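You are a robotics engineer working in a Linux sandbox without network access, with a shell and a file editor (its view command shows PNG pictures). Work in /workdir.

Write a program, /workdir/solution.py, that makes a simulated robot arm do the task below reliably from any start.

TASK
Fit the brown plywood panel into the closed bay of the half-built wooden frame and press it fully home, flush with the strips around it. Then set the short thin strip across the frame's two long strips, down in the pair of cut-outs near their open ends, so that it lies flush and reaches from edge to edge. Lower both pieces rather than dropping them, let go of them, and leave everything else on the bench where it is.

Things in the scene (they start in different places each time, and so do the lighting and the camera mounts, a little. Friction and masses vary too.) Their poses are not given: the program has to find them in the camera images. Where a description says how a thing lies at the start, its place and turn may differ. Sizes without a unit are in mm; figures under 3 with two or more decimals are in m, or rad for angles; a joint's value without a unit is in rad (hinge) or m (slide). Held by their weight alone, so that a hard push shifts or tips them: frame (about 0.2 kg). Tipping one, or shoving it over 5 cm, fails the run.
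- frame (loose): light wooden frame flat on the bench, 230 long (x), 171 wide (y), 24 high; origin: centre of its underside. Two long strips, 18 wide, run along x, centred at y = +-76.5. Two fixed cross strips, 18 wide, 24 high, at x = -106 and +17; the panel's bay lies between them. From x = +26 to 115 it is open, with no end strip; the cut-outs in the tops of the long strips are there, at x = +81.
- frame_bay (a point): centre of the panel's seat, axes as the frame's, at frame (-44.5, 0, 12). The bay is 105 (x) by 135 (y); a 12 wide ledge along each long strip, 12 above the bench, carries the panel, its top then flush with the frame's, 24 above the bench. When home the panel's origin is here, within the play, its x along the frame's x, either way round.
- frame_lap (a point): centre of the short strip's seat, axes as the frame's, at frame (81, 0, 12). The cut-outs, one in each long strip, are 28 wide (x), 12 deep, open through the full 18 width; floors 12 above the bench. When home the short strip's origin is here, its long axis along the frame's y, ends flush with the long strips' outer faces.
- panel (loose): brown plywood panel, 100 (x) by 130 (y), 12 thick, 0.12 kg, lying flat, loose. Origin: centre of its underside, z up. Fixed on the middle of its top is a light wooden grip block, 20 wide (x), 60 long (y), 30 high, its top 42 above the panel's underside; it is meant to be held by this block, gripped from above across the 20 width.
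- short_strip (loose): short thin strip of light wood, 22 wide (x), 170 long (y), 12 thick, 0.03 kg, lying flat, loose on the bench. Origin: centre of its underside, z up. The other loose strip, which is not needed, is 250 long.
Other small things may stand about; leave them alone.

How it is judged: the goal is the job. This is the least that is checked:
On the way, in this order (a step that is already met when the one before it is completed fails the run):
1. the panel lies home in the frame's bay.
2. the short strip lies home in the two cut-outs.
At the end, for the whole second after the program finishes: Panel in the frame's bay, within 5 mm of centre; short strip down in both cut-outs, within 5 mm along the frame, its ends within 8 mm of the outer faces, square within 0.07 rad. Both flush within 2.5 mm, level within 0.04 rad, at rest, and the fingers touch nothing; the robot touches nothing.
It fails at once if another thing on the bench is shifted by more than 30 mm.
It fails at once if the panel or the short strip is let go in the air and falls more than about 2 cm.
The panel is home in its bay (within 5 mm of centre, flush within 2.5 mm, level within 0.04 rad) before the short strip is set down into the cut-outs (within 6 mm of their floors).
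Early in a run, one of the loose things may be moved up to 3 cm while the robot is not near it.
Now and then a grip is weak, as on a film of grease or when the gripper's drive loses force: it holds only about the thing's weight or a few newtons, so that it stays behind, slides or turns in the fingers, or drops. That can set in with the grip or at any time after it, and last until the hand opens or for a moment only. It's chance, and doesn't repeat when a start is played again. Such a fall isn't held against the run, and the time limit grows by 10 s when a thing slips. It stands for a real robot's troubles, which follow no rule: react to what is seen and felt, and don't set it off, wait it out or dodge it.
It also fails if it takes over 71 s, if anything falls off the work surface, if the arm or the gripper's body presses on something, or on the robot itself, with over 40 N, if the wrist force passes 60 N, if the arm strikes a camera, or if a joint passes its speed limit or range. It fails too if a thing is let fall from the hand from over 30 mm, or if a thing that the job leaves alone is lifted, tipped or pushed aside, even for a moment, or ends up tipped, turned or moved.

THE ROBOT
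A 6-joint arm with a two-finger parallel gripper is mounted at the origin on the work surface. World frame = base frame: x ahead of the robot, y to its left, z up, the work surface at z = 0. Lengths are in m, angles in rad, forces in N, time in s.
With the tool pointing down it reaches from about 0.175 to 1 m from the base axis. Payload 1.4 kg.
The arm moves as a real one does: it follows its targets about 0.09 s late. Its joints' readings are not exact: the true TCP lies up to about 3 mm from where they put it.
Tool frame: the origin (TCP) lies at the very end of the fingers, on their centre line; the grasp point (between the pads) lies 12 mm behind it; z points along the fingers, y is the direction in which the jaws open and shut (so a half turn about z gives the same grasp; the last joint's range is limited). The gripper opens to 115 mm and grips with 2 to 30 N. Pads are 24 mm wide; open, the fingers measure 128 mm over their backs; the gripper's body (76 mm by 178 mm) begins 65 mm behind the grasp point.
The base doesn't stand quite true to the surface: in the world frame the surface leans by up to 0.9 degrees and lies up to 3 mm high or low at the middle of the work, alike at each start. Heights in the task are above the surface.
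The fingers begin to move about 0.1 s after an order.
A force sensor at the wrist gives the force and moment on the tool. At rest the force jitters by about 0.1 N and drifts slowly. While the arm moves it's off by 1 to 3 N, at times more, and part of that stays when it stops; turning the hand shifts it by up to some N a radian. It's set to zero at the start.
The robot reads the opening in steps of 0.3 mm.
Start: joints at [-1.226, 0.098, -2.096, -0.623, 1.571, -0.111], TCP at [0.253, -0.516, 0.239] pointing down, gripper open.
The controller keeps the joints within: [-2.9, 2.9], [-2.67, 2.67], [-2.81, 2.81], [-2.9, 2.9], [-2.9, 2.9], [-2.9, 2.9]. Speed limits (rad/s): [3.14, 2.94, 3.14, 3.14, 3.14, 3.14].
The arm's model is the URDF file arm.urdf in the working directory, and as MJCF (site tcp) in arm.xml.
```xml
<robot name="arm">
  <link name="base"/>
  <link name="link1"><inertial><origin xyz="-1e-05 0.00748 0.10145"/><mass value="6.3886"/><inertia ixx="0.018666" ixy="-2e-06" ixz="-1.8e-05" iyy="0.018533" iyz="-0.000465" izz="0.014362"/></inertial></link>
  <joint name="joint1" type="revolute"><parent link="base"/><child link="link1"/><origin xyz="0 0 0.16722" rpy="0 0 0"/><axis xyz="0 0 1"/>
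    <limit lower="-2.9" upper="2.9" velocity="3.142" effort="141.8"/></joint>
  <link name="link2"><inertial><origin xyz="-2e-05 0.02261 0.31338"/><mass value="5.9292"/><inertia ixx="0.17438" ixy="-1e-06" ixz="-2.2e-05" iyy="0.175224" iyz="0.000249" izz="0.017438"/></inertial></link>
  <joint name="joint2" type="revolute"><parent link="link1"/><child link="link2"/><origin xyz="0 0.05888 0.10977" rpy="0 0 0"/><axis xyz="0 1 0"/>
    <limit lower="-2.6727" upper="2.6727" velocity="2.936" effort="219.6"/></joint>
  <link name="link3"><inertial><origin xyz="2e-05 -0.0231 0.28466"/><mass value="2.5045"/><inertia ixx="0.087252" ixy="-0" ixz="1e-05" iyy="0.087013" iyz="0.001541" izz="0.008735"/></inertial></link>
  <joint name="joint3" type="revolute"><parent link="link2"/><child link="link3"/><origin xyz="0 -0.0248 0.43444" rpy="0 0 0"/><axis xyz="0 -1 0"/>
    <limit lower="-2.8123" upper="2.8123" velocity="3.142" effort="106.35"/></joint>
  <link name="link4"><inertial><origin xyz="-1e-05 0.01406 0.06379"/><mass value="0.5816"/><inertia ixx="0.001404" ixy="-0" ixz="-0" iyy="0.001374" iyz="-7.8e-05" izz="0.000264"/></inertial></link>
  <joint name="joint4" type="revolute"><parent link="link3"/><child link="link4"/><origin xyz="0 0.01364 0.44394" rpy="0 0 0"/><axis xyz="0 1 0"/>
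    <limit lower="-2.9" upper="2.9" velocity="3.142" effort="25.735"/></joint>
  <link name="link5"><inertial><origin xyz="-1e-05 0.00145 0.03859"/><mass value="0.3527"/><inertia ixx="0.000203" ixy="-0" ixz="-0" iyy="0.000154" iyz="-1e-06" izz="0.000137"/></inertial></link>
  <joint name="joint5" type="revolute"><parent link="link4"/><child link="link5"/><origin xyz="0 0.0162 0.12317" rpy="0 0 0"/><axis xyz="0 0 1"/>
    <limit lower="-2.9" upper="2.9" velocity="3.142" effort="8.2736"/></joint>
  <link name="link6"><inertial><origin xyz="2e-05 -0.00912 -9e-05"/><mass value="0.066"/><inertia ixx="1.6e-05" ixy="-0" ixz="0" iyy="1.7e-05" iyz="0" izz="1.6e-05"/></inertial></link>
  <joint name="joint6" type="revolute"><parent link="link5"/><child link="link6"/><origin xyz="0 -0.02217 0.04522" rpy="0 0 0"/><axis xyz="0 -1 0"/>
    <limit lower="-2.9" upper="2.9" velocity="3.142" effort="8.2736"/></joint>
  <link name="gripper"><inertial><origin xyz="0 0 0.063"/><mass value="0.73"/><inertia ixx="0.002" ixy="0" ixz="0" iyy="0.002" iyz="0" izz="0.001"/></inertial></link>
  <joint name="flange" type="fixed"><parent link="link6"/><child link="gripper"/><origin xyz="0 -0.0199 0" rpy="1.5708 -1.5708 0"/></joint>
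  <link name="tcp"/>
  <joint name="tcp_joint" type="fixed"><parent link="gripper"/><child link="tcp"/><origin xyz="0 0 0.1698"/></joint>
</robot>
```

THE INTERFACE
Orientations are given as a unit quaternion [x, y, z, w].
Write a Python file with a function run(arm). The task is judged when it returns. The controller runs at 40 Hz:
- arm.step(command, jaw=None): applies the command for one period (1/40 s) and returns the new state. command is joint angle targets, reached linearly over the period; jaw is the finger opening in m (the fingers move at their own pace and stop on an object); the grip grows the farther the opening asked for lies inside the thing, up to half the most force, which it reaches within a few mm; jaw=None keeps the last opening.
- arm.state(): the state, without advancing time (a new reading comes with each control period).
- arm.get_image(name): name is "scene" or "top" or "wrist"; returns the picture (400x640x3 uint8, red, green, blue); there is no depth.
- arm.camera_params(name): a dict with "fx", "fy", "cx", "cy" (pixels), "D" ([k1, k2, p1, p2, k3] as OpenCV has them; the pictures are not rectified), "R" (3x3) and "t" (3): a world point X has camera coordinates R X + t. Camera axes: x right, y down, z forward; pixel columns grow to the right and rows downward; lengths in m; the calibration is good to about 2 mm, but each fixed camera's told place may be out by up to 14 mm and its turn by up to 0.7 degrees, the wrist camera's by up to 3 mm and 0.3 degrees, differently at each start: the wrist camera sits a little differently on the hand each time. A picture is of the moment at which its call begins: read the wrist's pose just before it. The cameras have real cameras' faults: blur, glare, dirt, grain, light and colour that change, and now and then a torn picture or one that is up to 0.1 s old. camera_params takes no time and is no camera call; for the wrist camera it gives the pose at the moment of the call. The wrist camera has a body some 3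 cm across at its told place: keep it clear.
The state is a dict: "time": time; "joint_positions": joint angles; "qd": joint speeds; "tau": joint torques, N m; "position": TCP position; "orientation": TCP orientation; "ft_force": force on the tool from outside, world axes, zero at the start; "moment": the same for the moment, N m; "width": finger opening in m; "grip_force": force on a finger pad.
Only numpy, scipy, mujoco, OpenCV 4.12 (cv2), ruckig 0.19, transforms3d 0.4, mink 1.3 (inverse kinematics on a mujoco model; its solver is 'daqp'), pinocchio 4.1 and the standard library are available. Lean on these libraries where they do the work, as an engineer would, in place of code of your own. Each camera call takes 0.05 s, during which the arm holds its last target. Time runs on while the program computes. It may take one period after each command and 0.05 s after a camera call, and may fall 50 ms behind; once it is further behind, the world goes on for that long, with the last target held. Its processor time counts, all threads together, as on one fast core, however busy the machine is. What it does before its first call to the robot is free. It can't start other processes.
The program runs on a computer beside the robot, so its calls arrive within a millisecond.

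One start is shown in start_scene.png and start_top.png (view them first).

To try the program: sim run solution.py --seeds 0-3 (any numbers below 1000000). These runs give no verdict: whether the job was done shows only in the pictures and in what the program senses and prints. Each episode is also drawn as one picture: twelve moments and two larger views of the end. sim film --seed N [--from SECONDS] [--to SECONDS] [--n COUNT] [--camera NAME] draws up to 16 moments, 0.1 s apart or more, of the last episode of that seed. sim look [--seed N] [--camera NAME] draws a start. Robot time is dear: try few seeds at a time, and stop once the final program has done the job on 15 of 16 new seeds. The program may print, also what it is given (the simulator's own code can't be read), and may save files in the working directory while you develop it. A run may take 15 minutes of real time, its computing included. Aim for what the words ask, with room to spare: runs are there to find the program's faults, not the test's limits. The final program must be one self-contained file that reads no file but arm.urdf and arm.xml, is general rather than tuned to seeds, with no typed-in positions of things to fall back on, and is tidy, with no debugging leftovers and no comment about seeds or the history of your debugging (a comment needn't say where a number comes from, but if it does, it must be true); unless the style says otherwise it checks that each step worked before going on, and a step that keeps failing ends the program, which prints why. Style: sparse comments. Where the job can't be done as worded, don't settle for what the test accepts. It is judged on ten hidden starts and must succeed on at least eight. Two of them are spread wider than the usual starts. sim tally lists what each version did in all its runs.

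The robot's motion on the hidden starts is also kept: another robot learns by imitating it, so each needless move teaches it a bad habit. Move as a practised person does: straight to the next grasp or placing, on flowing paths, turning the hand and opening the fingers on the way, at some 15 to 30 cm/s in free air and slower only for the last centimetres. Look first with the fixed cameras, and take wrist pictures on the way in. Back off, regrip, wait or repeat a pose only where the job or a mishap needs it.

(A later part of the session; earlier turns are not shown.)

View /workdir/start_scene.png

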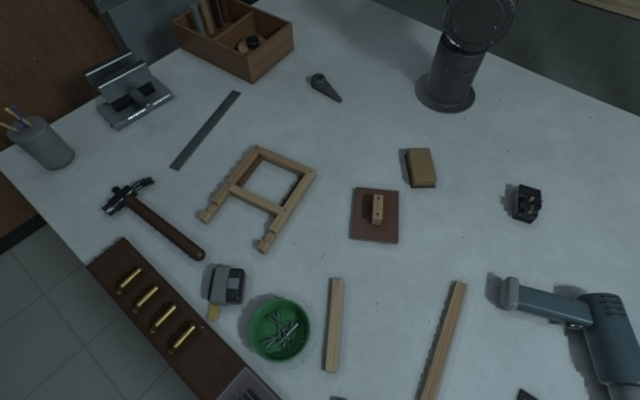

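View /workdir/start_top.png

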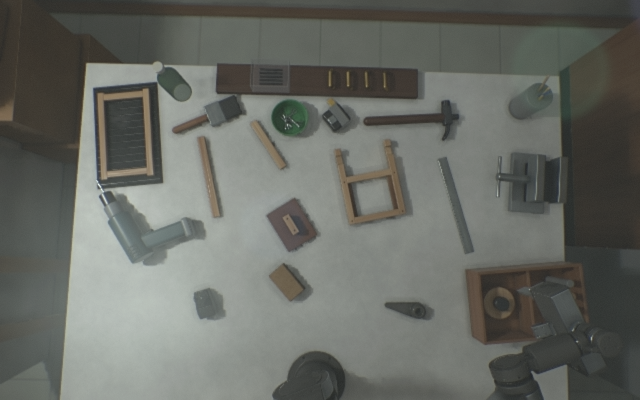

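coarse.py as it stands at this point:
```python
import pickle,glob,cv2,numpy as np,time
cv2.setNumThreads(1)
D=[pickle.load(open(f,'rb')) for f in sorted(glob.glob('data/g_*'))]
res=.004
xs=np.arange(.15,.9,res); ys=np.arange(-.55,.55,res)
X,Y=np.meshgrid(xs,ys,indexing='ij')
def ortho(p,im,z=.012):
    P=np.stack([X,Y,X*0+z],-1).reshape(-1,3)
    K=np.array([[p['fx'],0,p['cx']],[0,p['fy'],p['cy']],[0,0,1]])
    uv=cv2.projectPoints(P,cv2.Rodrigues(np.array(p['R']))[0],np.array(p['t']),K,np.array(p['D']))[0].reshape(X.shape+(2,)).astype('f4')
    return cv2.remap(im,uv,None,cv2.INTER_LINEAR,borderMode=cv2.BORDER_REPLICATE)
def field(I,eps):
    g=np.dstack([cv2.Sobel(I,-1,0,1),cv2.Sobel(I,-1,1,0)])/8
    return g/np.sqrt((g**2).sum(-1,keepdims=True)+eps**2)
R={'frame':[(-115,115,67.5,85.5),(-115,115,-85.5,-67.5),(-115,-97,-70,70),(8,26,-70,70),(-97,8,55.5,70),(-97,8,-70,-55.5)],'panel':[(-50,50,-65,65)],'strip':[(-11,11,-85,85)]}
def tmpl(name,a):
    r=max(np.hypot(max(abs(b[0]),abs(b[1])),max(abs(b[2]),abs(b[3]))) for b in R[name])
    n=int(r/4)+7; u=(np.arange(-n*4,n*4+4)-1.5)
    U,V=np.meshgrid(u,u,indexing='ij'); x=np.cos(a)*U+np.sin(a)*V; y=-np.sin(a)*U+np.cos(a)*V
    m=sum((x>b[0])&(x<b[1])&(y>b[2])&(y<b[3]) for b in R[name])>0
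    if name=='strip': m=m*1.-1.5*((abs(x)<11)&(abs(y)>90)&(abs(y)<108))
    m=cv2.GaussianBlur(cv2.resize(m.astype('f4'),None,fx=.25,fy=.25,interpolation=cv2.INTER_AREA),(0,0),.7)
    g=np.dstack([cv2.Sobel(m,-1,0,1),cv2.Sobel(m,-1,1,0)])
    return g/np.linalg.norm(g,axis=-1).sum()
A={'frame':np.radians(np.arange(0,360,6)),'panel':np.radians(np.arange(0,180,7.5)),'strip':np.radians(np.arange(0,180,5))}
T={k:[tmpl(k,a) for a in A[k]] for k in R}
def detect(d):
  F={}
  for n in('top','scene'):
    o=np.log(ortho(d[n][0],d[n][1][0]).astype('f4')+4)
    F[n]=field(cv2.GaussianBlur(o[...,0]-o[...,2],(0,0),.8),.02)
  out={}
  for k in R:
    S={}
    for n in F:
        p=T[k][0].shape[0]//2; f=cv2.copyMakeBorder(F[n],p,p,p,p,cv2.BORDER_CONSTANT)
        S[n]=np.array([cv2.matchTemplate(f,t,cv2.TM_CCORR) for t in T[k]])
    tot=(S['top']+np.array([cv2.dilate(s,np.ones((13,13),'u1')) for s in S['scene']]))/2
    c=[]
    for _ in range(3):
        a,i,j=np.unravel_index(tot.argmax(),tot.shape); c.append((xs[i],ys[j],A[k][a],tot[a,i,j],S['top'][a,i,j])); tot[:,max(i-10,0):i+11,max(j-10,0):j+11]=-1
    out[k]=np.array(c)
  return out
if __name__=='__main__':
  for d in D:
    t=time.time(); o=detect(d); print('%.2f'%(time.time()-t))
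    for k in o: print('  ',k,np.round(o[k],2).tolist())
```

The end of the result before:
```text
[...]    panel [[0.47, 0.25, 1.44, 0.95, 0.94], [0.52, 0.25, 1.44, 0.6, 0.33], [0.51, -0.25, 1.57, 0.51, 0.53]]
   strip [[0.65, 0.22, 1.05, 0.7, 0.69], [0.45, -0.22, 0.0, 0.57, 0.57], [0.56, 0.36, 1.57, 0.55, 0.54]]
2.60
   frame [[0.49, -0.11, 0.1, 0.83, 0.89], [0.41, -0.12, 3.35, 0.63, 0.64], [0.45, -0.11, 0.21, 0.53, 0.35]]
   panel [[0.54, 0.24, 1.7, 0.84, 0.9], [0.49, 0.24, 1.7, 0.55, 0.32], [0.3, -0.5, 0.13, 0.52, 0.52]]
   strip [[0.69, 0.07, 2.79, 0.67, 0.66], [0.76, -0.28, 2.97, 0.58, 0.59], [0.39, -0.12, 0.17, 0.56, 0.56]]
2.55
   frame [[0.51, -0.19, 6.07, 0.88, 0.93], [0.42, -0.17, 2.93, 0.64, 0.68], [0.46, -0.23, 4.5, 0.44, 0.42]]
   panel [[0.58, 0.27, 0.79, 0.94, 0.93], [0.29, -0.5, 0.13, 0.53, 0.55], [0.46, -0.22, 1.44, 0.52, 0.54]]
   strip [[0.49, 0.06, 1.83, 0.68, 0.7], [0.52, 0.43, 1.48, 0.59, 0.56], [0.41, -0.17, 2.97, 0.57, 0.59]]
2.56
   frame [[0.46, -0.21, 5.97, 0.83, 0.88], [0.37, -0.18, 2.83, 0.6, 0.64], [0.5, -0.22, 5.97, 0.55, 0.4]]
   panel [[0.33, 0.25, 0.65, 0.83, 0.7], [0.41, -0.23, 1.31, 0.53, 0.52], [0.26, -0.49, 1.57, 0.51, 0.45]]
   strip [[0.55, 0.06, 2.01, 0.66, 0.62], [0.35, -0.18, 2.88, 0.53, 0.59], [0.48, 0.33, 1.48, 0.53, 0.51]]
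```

```bash
cd /workdir; python - <<'E'
src=open('coarse.py').read()
src=src.replace("D=[pickle.load(open(f,'rb')) for f in sorted(glob.glob('data/g_*'))]\n","").split("if __name__")[0]
src+='''
import mujoco,mink
from scipy.spatial.transform import Rotation as Ro
M=mujoco.MjModel.from_xml_path('arm.xml'); cfg=mink.Configuration(M); task=mink.FrameTask('tcp','site',1.,.3)
def ik(p,yaw):
    T=np.eye(4); T[:3,:3]=Ro.from_euler('ZX',[yaw,np.pi]).as_matrix(); T[:3,3]=p
    task.set_target(mink.SE3.from_matrix(T))
    for _ in range(2): cfg.integrate_inplace(mink.solve_ik(cfg,[task],1.,'daqp',damping=1e-8),1.)
    return cfg.q.copy()
def run(arm):
    d={n:(arm.camera_params(n),[arm.get_image(n)]) for n in('top','scene')}
    o=detect(d); s=arm.state(); cfg.update(np.array(s['joint_positions']))
    Rm=Ro.from_quat(s['orientation']).as_matrix(); cur=np.r_[s['position'],np.arctan2(Rm[1,0],Rm[0,0])]
    shots=[];log=[]
    def snap():
        s=arm.state();p=arm.camera_params('wrist');shots.append((s,p,arm.get_image('wrist')))
    def go(g,at=()):
        nonlocal cur
        g=np.array(g);n=int(max(np.linalg.norm(g[:3]-cur[:3])/.2,abs(g[3]-cur[3])/1.,.6)*40)
        for i in range(1,n+1):
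            u=i/n;u=u**3*(10-15*u+6*u*u);x=cur+(g-cur)*u
            q=ik(x[:3],x[3]);log.append((x,q,arm.step(q,.05)))
            if i in [int(a*n) for a in at]: snap()
        cur=g
    for k in('frame','panel','strip'):
        x,y,a=o[k][0,:3]; yaw=a+np.pi/2; yaw=(yaw-cur[3]*.3+np.pi/2)%np.pi-np.pi/2+cur[3]*.3
        go([x,y,.14,yaw],(.8,)); snap(); go([x,y,.07,yaw],(.5,))
        for _ in range(6): log.append((cur,cfg.q.copy(),arm.step(cfg.q.copy())))
        snap(); 
        if k!='strip': go([x,y,.12,yaw])
    pickle.dump(dict(d=d,o=o,shots=shots,log=log),open('data/h_%d.pkl'%time.time_ns(),'wb'))
'''
open('hover.py','w').write(src)
E
sim run hover.py --seeds 6,9,11 || sim run hover.py --seeds 9-11
python - <<'E'
import pickle,glob,cv2,numpy as np
for j,f in enumerate(sorted(glob.glob('/workdir/data/h_*'))):
    d=pickle.load(open(f,'rb')); ims=[s[2][:,:,::-1] for s in d['shots']]
    cv2.imwrite(f'/workdir/pics/h{j}.png',np.vstack([np.hstack([ims[i] for i in (k,k+2,k+3)]) for k in (0,4,8)]))
E
```

```text
seed 6: ran (11.21 s, 1.31 s of it while the program computed)
  peaks (forces smoothed over 0.04 s; joint_speed as a share of its limit): {'wrist_N': 1.73, 'joint_speed': 0.39}
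seed 9: ran (12.08 s, 1.36 s of it while the program computed)
  peaks (forces smoothed over 0.04 s; joint_speed as a share of its limit): {'wrist_N': 1.5, 'joint_speed': 0.74}
seed 11: ran (12.53 s, 1.41 s of it while the program computed)
  peaks (forces smoothed over 0.04 s; joint_speed as a share of its limit): {'wrist_N': 1.35, 'joint_speed': 0.76}
seed 6 drawn, picture: /workdir/pics/film_15_6.png
seed 9 drawn, picture: /workdir/pics/film_15_9.png
seed 11 drawn, picture: /workdir/pics/film_15_11.png
3 run
```

View /workdir/pics/h0.png

View /workdir/pics/h1.png

View /workdir/pics/h2.png

View /workdir/pics/film_15_6.png

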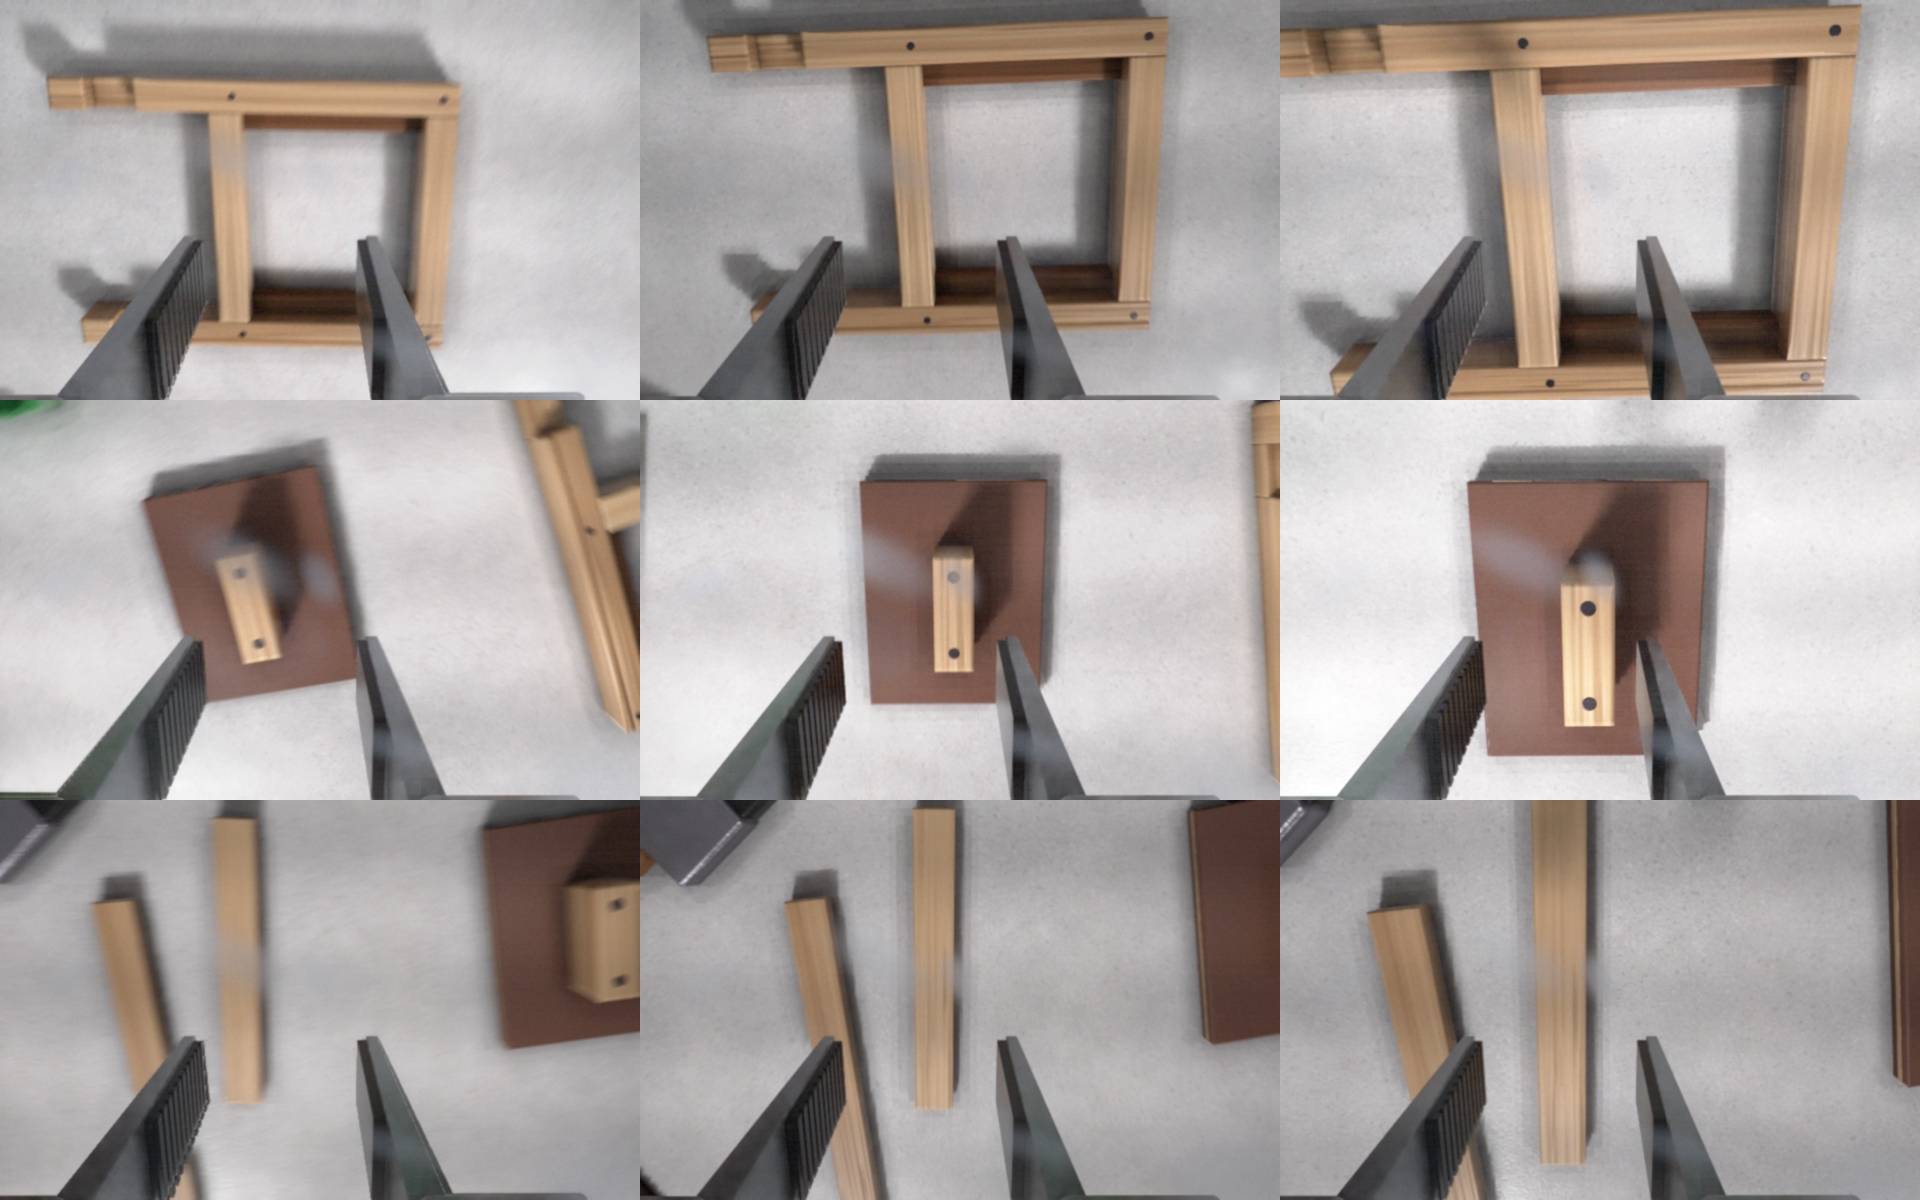

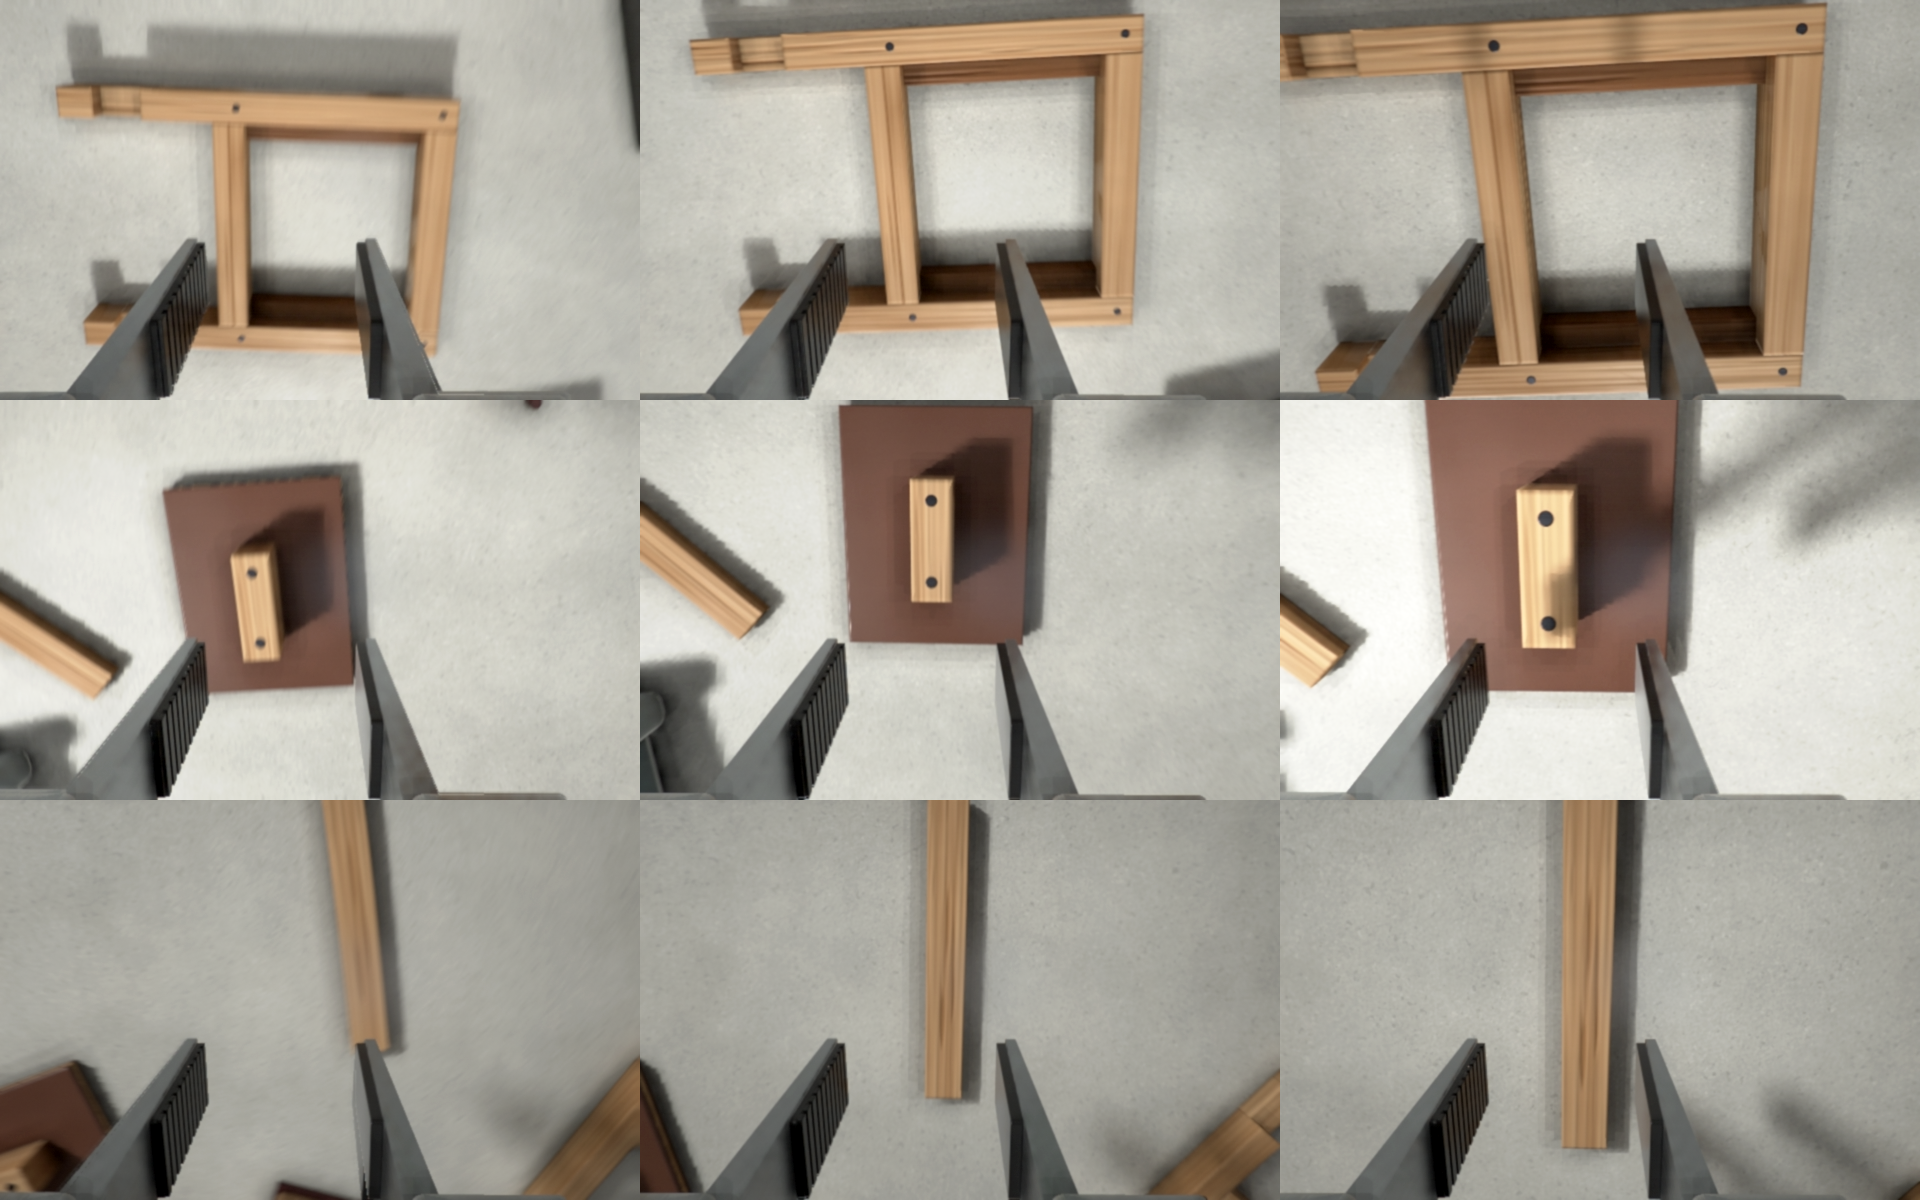

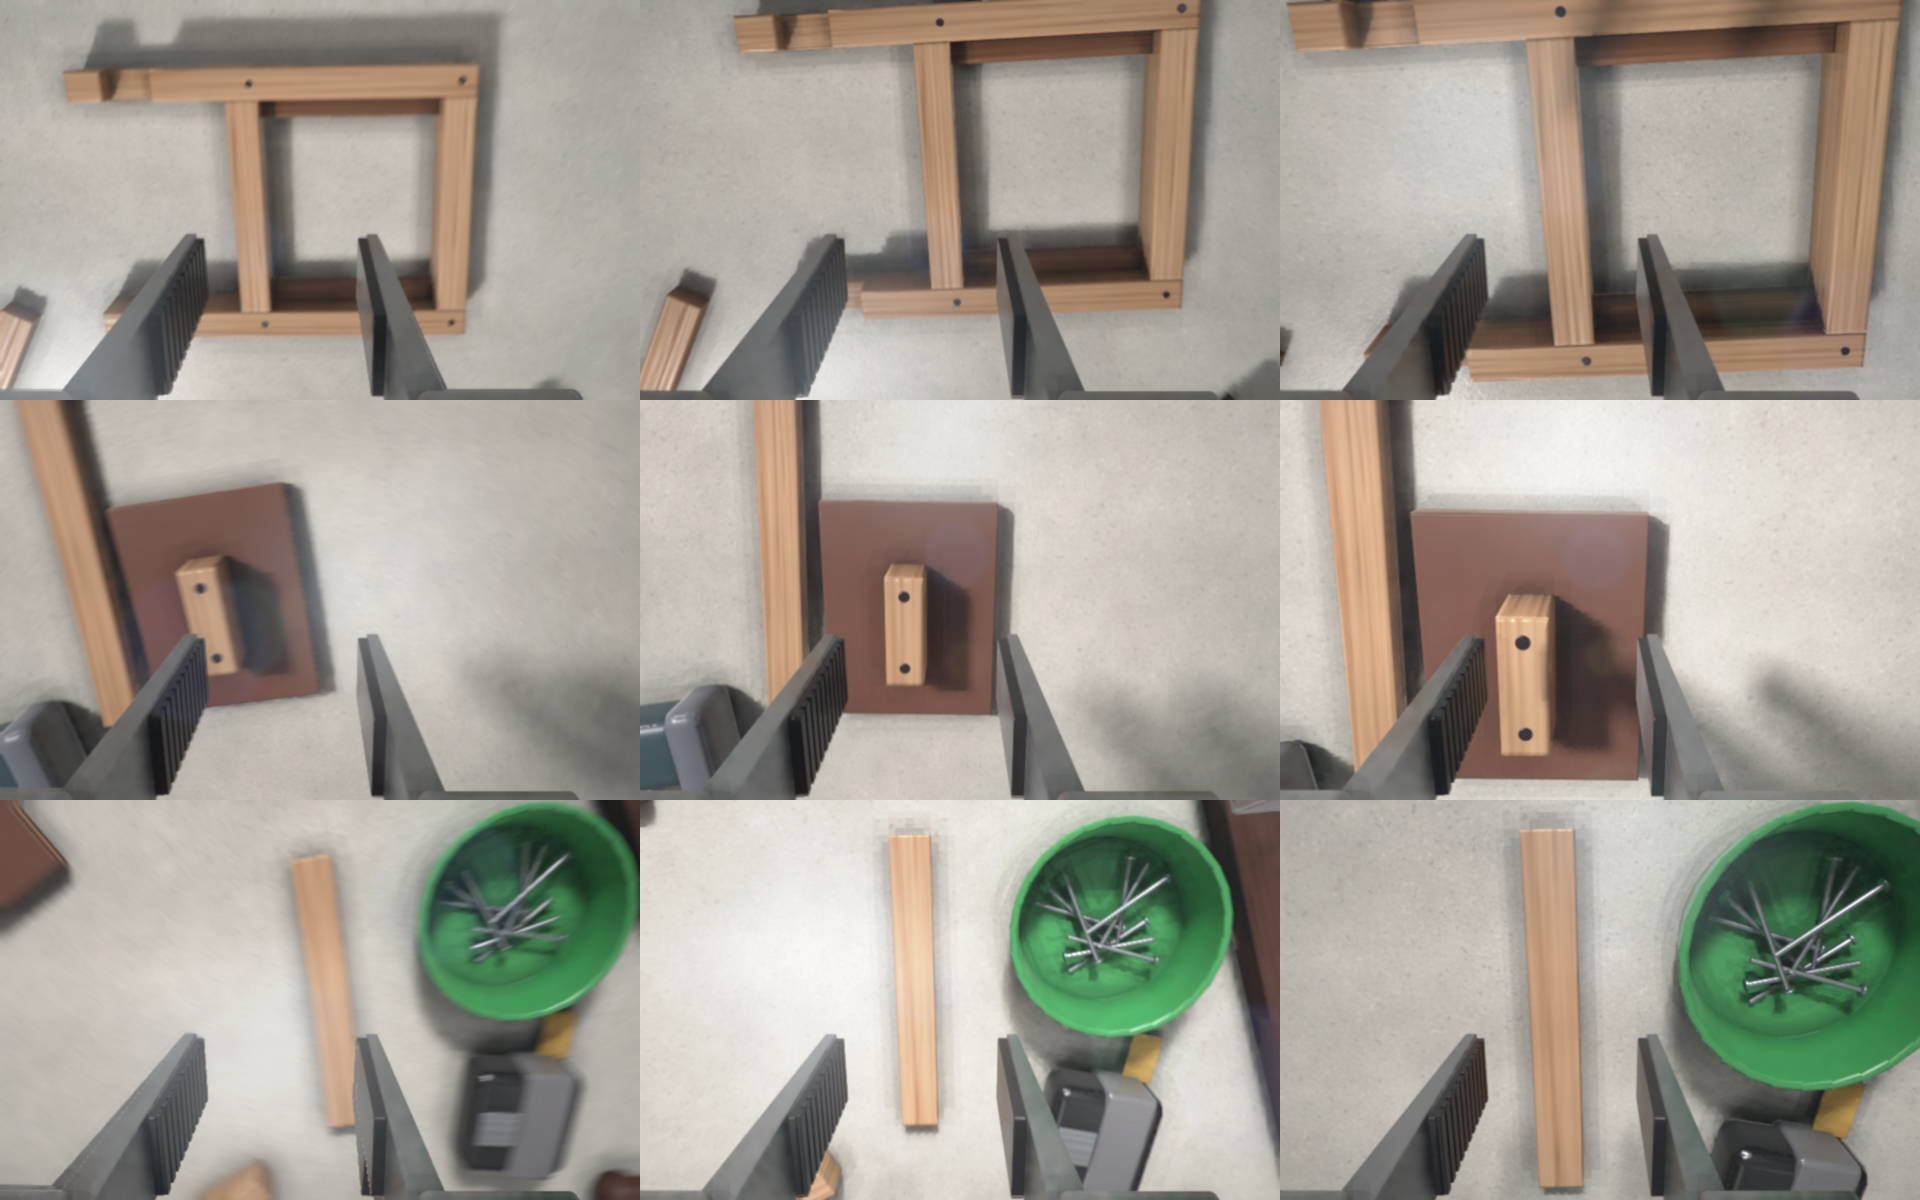

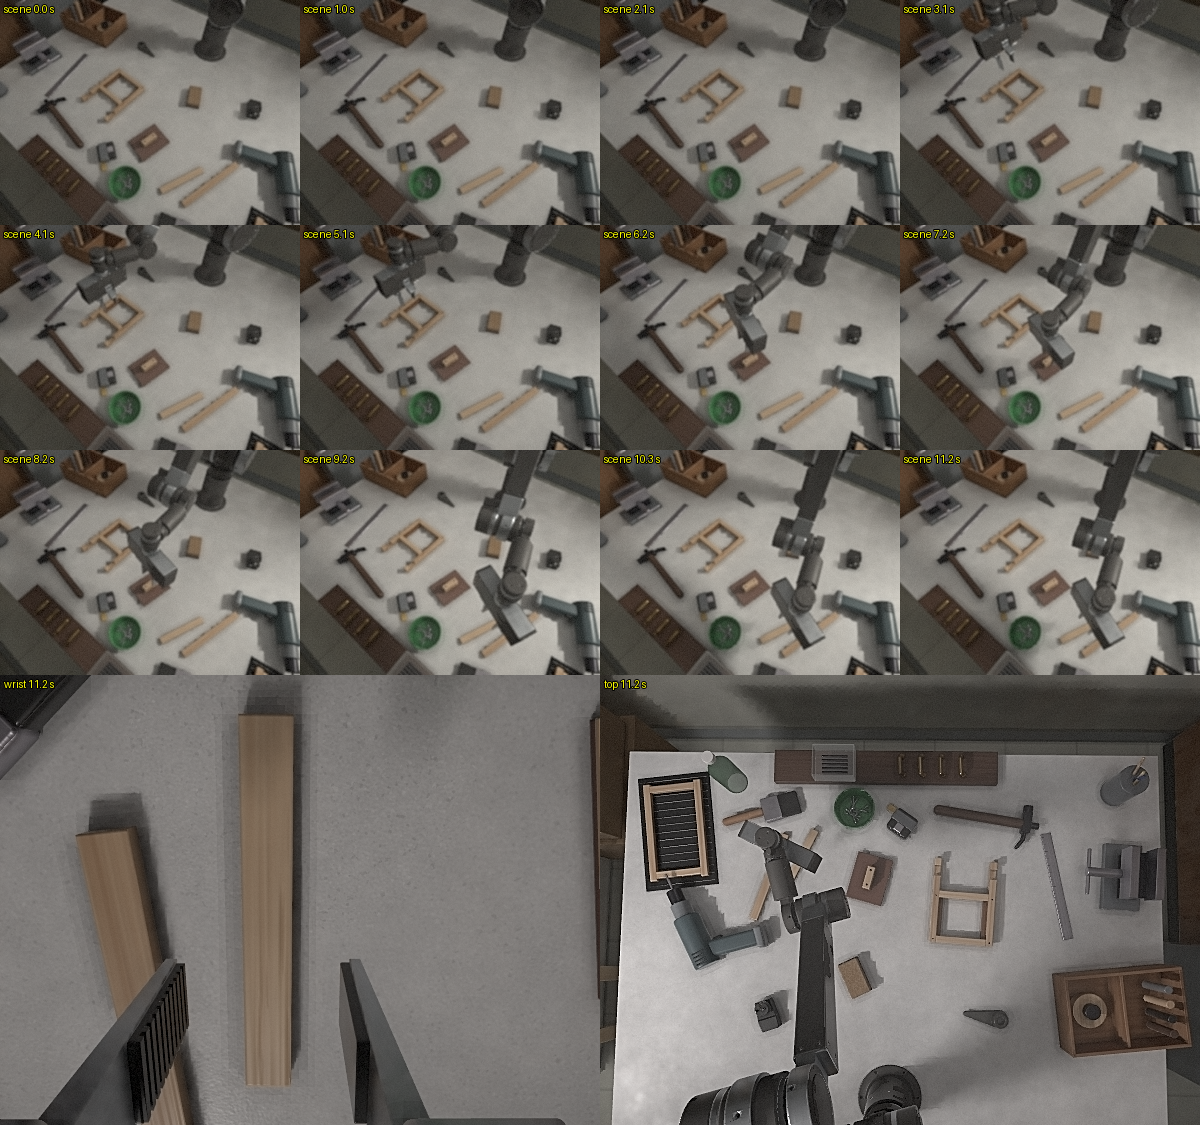

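```bash
cd /workdir; python - <<'E'
import pickle,glob,numpy as np
np.set_printoptions(precision=4,suppress=True,linewidth=150)
d=pickle.load(open(sorted(glob.glob('data/h_*'))[0],'rb'))
for i,(x,q,s) in enumerate(d['log'][:190]):
    if i%3==0 or 55<i<75: print('%.3f'%s['time'],x[:3],np.array(s['position']),np.round(s['ft_force'],2),'%.4f'%s['width'])
E
python -c "
import ruckig;print([a for a in dir(ruckig.InputParameter(1)) if a[0]!='_'])"; python -c "import matplotlib"
```

```text
1.433 [ 0.2531 -0.5162  0.2381] [ 0.2531 -0.5162  0.2381] [-0.    0.02  0.01] 0.1152
1.508 [ 0.2533 -0.5159  0.238 ] [ 0.2531 -0.5162  0.2381] [-0.11  0.03 -0.07] 0.1152
1.583 [ 0.2544 -0.5147  0.2376] [ 0.2532 -0.5164  0.2382] [-0.17 -0.15  0.36] 0.1088
1.658 [ 0.2568 -0.5119  0.2367] [ 0.2542 -0.5155  0.2378] [-0.49 -0.41  0.17] 0.0979
1.733 [ 0.2607 -0.5074  0.2353] [ 0.2564 -0.5128  0.2366] [-0.43 -0.18  0.27] 0.0862
1.808 [ 0.2665 -0.5007  0.2332] [ 0.2604 -0.508   0.235 ] [-0.38 -0.19 -0.21] 0.0742
1.883 [ 0.2742 -0.4918  0.2305] [ 0.2662 -0.5012  0.233 ] [-1.02 -0.16  0.15] 0.0625
1.958 [ 0.2839 -0.4807  0.227 ] [ 0.2738 -0.4923  0.2304] [-0.64 -0.46 -0.42] 0.0529
2.033 [ 0.2955 -0.4674  0.2228] [ 0.2835 -0.4813  0.2271] [-0.33 -0.47 -0.12] 0.0505
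2.108 [ 0.3088 -0.4521  0.2181] [ 0.2949 -0.4681  0.223 ] [-0.39 -0.38 -0.14] 0.0500
2.183 [ 0.3236 -0.435   0.2127] [ 0.3081 -0.4528  0.2183] [ 0.38 -0.22 -1.15] 0.0500
2.258 [ 0.3397 -0.4165  0.2069] [ 0.3228 -0.4357  0.213 ] [-0.55 -0.33 -0.03] 0.0500
2.333 [ 0.3568 -0.3968  0.2008] [ 0.3388 -0.4171  0.2074] [-0.05  0.09 -0.17] 0.0500
2.408 [ 0.3745 -0.3764  0.1944] [ 0.3559 -0.3975  0.202 ] [-0.02  0.4  -0.9 ] 0.0500
2.483 [ 0.3925 -0.3556  0.188 ] [ 0.3737 -0.3771  0.1961] [-0.19 -0.75  1.13] 0.0500
2.558 [ 0.4105 -0.335   0.1815] [ 0.3917 -0.3563  0.1897] [ 0.59 -0.48  0.65] 0.0500
2.633 [ 0.4281 -0.3147  0.1752] [ 0.4097 -0.3355  0.1831] [ 0.29 -0.04  0.9 ] 0.0500
2.708 [ 0.4449 -0.2954  0.1692] [ 0.4272 -0.3151  0.1767] [ 0.55  0.3  -1.23] 0.0500
2.783 [ 0.4606 -0.2773  0.1635] [ 0.4437 -0.2953  0.17  ] [ 0.45 -1.2   0.16] 0.0500
2.833 [ 0.4703 -0.2661  0.16  ] [ 0.4541 -0.2828  0.1658] [ 0.63 -0.68  1.  ] 0.0500
2.858 [ 0.4749 -0.2608  0.1584] [ 0.4592 -0.2769  0.1638] [-0.11 -0.04  0.01] 0.0500
2.883 [ 0.4793 -0.2557  0.1568] [ 0.4641 -0.2711  0.162 ] [-0.25 -0.38 -0.92] 0.0500
2.908 [ 0.4836 -0.2508  0.1552] [ 0.4689 -0.2656  0.1602] [-0.54  0.12 -0.78] 0.0500
2.933 [ 0.4876 -0.2462  0.1538] [ 0.4736 -0.2602  0.1585] [-0.01 -0.3  -0.91] 0.0500
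2.958 [ 0.4915 -0.2417  0.1524] [ 0.4781 -0.2551  0.1569] [-0.19 -0.73 -0.58] 0.0500
2.983 [ 0.4951 -0.2375  0.1511] [ 0.4824 -0.2502  0.1553] [-0.34 -0.49  0.  ] 0.0500
3.008 [ 0.4986 -0.2336  0.1498] [ 0.4865 -0.2455  0.1538] [-0.05  0.01 -0.35] 0.0500
3.033 [ 0.5018 -0.2298  0.1487] [ 0.4904 -0.2411  0.1524] [-0.41  0.08 -0.37] 0.0500
3.058 [ 0.5048 -0.2264  0.1476] [ 0.4941 -0.2368  0.1511] [0.57 0.3  0.36] 0.0500
3.083 [ 0.5076 -0.2232  0.1466] [ 0.4976 -0.2328  0.1498] [ 0.95  0.72 -0.01] 0.0500
3.108 [ 0.5102 -0.2202  0.1457] [ 0.5009 -0.2291  0.1486] [0.51 0.29 0.16] 0.0500
3.183 [ 0.5125 -0.2175  0.1448] [ 0.5086 -0.2202  0.1456] [1.54 1.48 0.65] 0.0500
3.208 [ 0.5147 -0.215   0.1441] [ 0.5099 -0.2187  0.1449] [0.85 0.11 0.59] 0.0500
3.233 [ 0.5166 -0.2128  0.1434] [ 0.5111 -0.2173  0.1444] [ 0.19 -0.17  0.26] 0.0500
3.258 [ 0.5183 -0.2108  0.1428] [ 0.5124 -0.2158  0.144 ] [-0.08 -0.56  0.35] 0.0500
3.283 [ 0.5199 -0.2091  0.1422] [ 0.514  -0.2141  0.1437] [-0.09 -0.62  0.08] 0.0500
3.308 [ 0.5212 -0.2076  0.1417] [ 0.5156 -0.2123  0.1434] [ 0.1  -0.2  -0.03] 0.0500
3.333 [ 0.5223 -0.2063  0.1413] [ 0.5173 -0.2105  0.143 ] [ 0.43 -0.03  0.35] 0.0500
3.358 [ 0.5233 -0.2052  0.141 ] [ 0.5189 -0.2088  0.1425] [0.78 0.36 0.46] 0.0500
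3.433 [ 0.5251 -0.203   0.1403] [ 0.5227 -0.2049  0.1413] [0.35 0.11 0.36] 0.0500
3.508 [ 0.5259 -0.2021  0.14  ] [ 0.5249 -0.2027  0.1403] [ 0.75 -0.12 -0.28] 0.0500
3.583 [ 0.526 -0.202  0.14 ] [ 0.5257 -0.2019  0.1399] [ 0.25 -0.39  0.09] 0.0500
3.708 [ 0.526  -0.202   0.1389] [ 0.5258 -0.2019  0.1399] [ 0.14 -0.43 -0.01] 0.0500
3.783 [ 0.526  -0.202   0.1328] [ 0.5264 -0.2022  0.1398] [-0.14 -0.17  0.4 ] 0.0500
3.858 [ 0.526  -0.202   0.1207] [ 0.528  -0.203   0.1366] [ 0.4  -0.18  0.9 ] 0.0500
3.933 [ 0.526 -0.202  0.105] [ 0.5286 -0.2034  0.1261] [1.08 0.08 0.34] 0.0500
4.058 [ 0.526  -0.202   0.0893] [ 0.5254 -0.2017  0.1012] [-0.49 -0.08 -0.42] 0.0500
4.133 [ 0.526  -0.202   0.0772] [ 0.5264 -0.2022  0.0906] [ 0.33 -0.3   0.39] 0.0500
4.208 [ 0.526  -0.202   0.0711] [ 0.5262 -0.2021  0.078 ] [ 0.13 -0.17  0.01] 0.0500
4.283 [ 0.526 -0.202  0.07 ] [ 0.5247 -0.2014  0.0684] [ 0.43  0.44 -1.08] 0.0500
4.358 [ 0.526 -0.202  0.07 ] [ 0.5244 -0.2012  0.0661] [ 0.2   0.14 -0.39] 0.0500
4.433 [ 0.526 -0.202  0.07 ] [ 0.5253 -0.2017  0.0682] [0.29 0.01 0.14] 0.0500
4.558 [ 0.526  -0.202   0.0708] [ 0.5264 -0.2022  0.0713] [ 0.17 -0.38  0.08] 0.0500
4.633 [ 0.526  -0.202   0.0752] [ 0.5264 -0.2023  0.0722] [ 0.19 -0.37 -0.03] 0.0500
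4.708 [ 0.526  -0.202   0.0838] [ 0.5255 -0.2018  0.0745] [ 0.03 -0.31 -0.38] 0.0500
4.783 [ 0.526 -0.202  0.095] [ 0.5247 -0.2014  0.0814] [ 0.41 -0.34 -0.52] 0.0500
4.858 [ 0.526  -0.202   0.1062] [ 0.525  -0.2016  0.0932] [ 0.53 -0.26 -0.24] 0.0500
4.933 [ 0.526  -0.202   0.1148] [ 0.526  -0.202   0.1064] [ 0.7  -0.    0.53] 0.0500
5.008 [ 0.526  -0.202   0.1192] [ 0.527  -0.2026  0.1175] [ 0.94 -0.15  0.79] 0.0500
5.083 [ 0.526 -0.202  0.12 ] [ 0.5276 -0.2029  0.1234] [ 0.53 -0.44  0.72] 0.0500
5.158 [ 0.5261 -0.2016  0.12  ] [ 0.5272 -0.2027  0.1235] [ 0.27 -0.18 -0.09] 0.0500
5.233 [ 0.5268 -0.1992  0.1202] [ 0.5267 -0.2021  0.1215] [ 0.07 -0.54 -0.38] 0.0500
5.308 [ 0.5284 -0.1934  0.1206] [ 0.5268 -0.1997  0.1199] [ 0.3  -0.68 -0.5 ] 0.0500
5.383 [ 0.5313 -0.1834  0.1214] [ 0.528  -0.194   0.1193] [ 0.73 -1.01 -0.42] 0.0500
5.458 [ 0.5354 -0.169   0.1225] [ 0.5306 -0.1842  0.1193] [ 0.49 -1.15  0.25] 0.0500
5.533 [ 0.5406 -0.1504  0.1239] [ 0.5345 -0.17    0.1202] [ 0.06 -0.59  1.07] 0.0500
5.608 [ 0.5469 -0.1282  0.1255] [ 0.5396 -0.1517  0.1216] [-0.14 -0.69  0.76] 0.0500
5.683 [ 0.554  -0.1034  0.1274] [ 0.5453 -0.1294  0.123 ] [-0.53 -0.31  1.06] 0.0500
5.758 [ 0.5615 -0.077   0.1293] [ 0.5519 -0.1046  0.1247] [-1.81 -0.04  0.41] 0.0500
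5.833 [ 0.5691 -0.0501  0.1313] [ 0.5595 -0.0781  0.1271] [-0.88 -0.25 -0.25] 0.0500
5.908 [ 0.5765 -0.0241  0.1333] [ 0.5675 -0.0512  0.1299] [-0.51  0.23  0.12] 0.0500
5.983 [ 0.5833 -0.      0.1351] [ 0.5751 -0.025   0.1323] [-0.45  1.24  0.32] 0.0500
6.058 [0.5892 0.021  0.1366] [ 0.5821 -0.0006  0.1342] [-0.84  0.14  0.65] 0.0500
6.133 [0.5941 0.0383 0.1379] [0.5882 0.0208 0.1357] [-0.55  0.58  0.46] 0.0500
6.258 [0.5978 0.0512 0.1389] [0.5958 0.0464 0.1375] [-0.36  2.12  0.84] 0.0500
6.333 [0.6002 0.0598 0.1395] [0.5976 0.0529 0.1378] [-0.93 -0.02 -0.09] 0.0500
6.408 [0.6015 0.0643 0.1399] [0.5989 0.0599 0.1379] [-0.76  1.01 -0.1 ] 0.0500
Traceback (most recent call last):
  File "<string>", line 2, in <module>
    import ruckig;print([a for a in dir(ruckig.InputParameter(1)) if a[0]!='_'])
    ^^^^^^^^^^^^^
ImportError: libstdc++.so.6: cannot open shared object file: No such file or directory
Traceback (most recent call last):
  File "<string>", line 1, in <module>
    import matplotlib
ModuleNotFoundError: No module named 'matplotlib'
```

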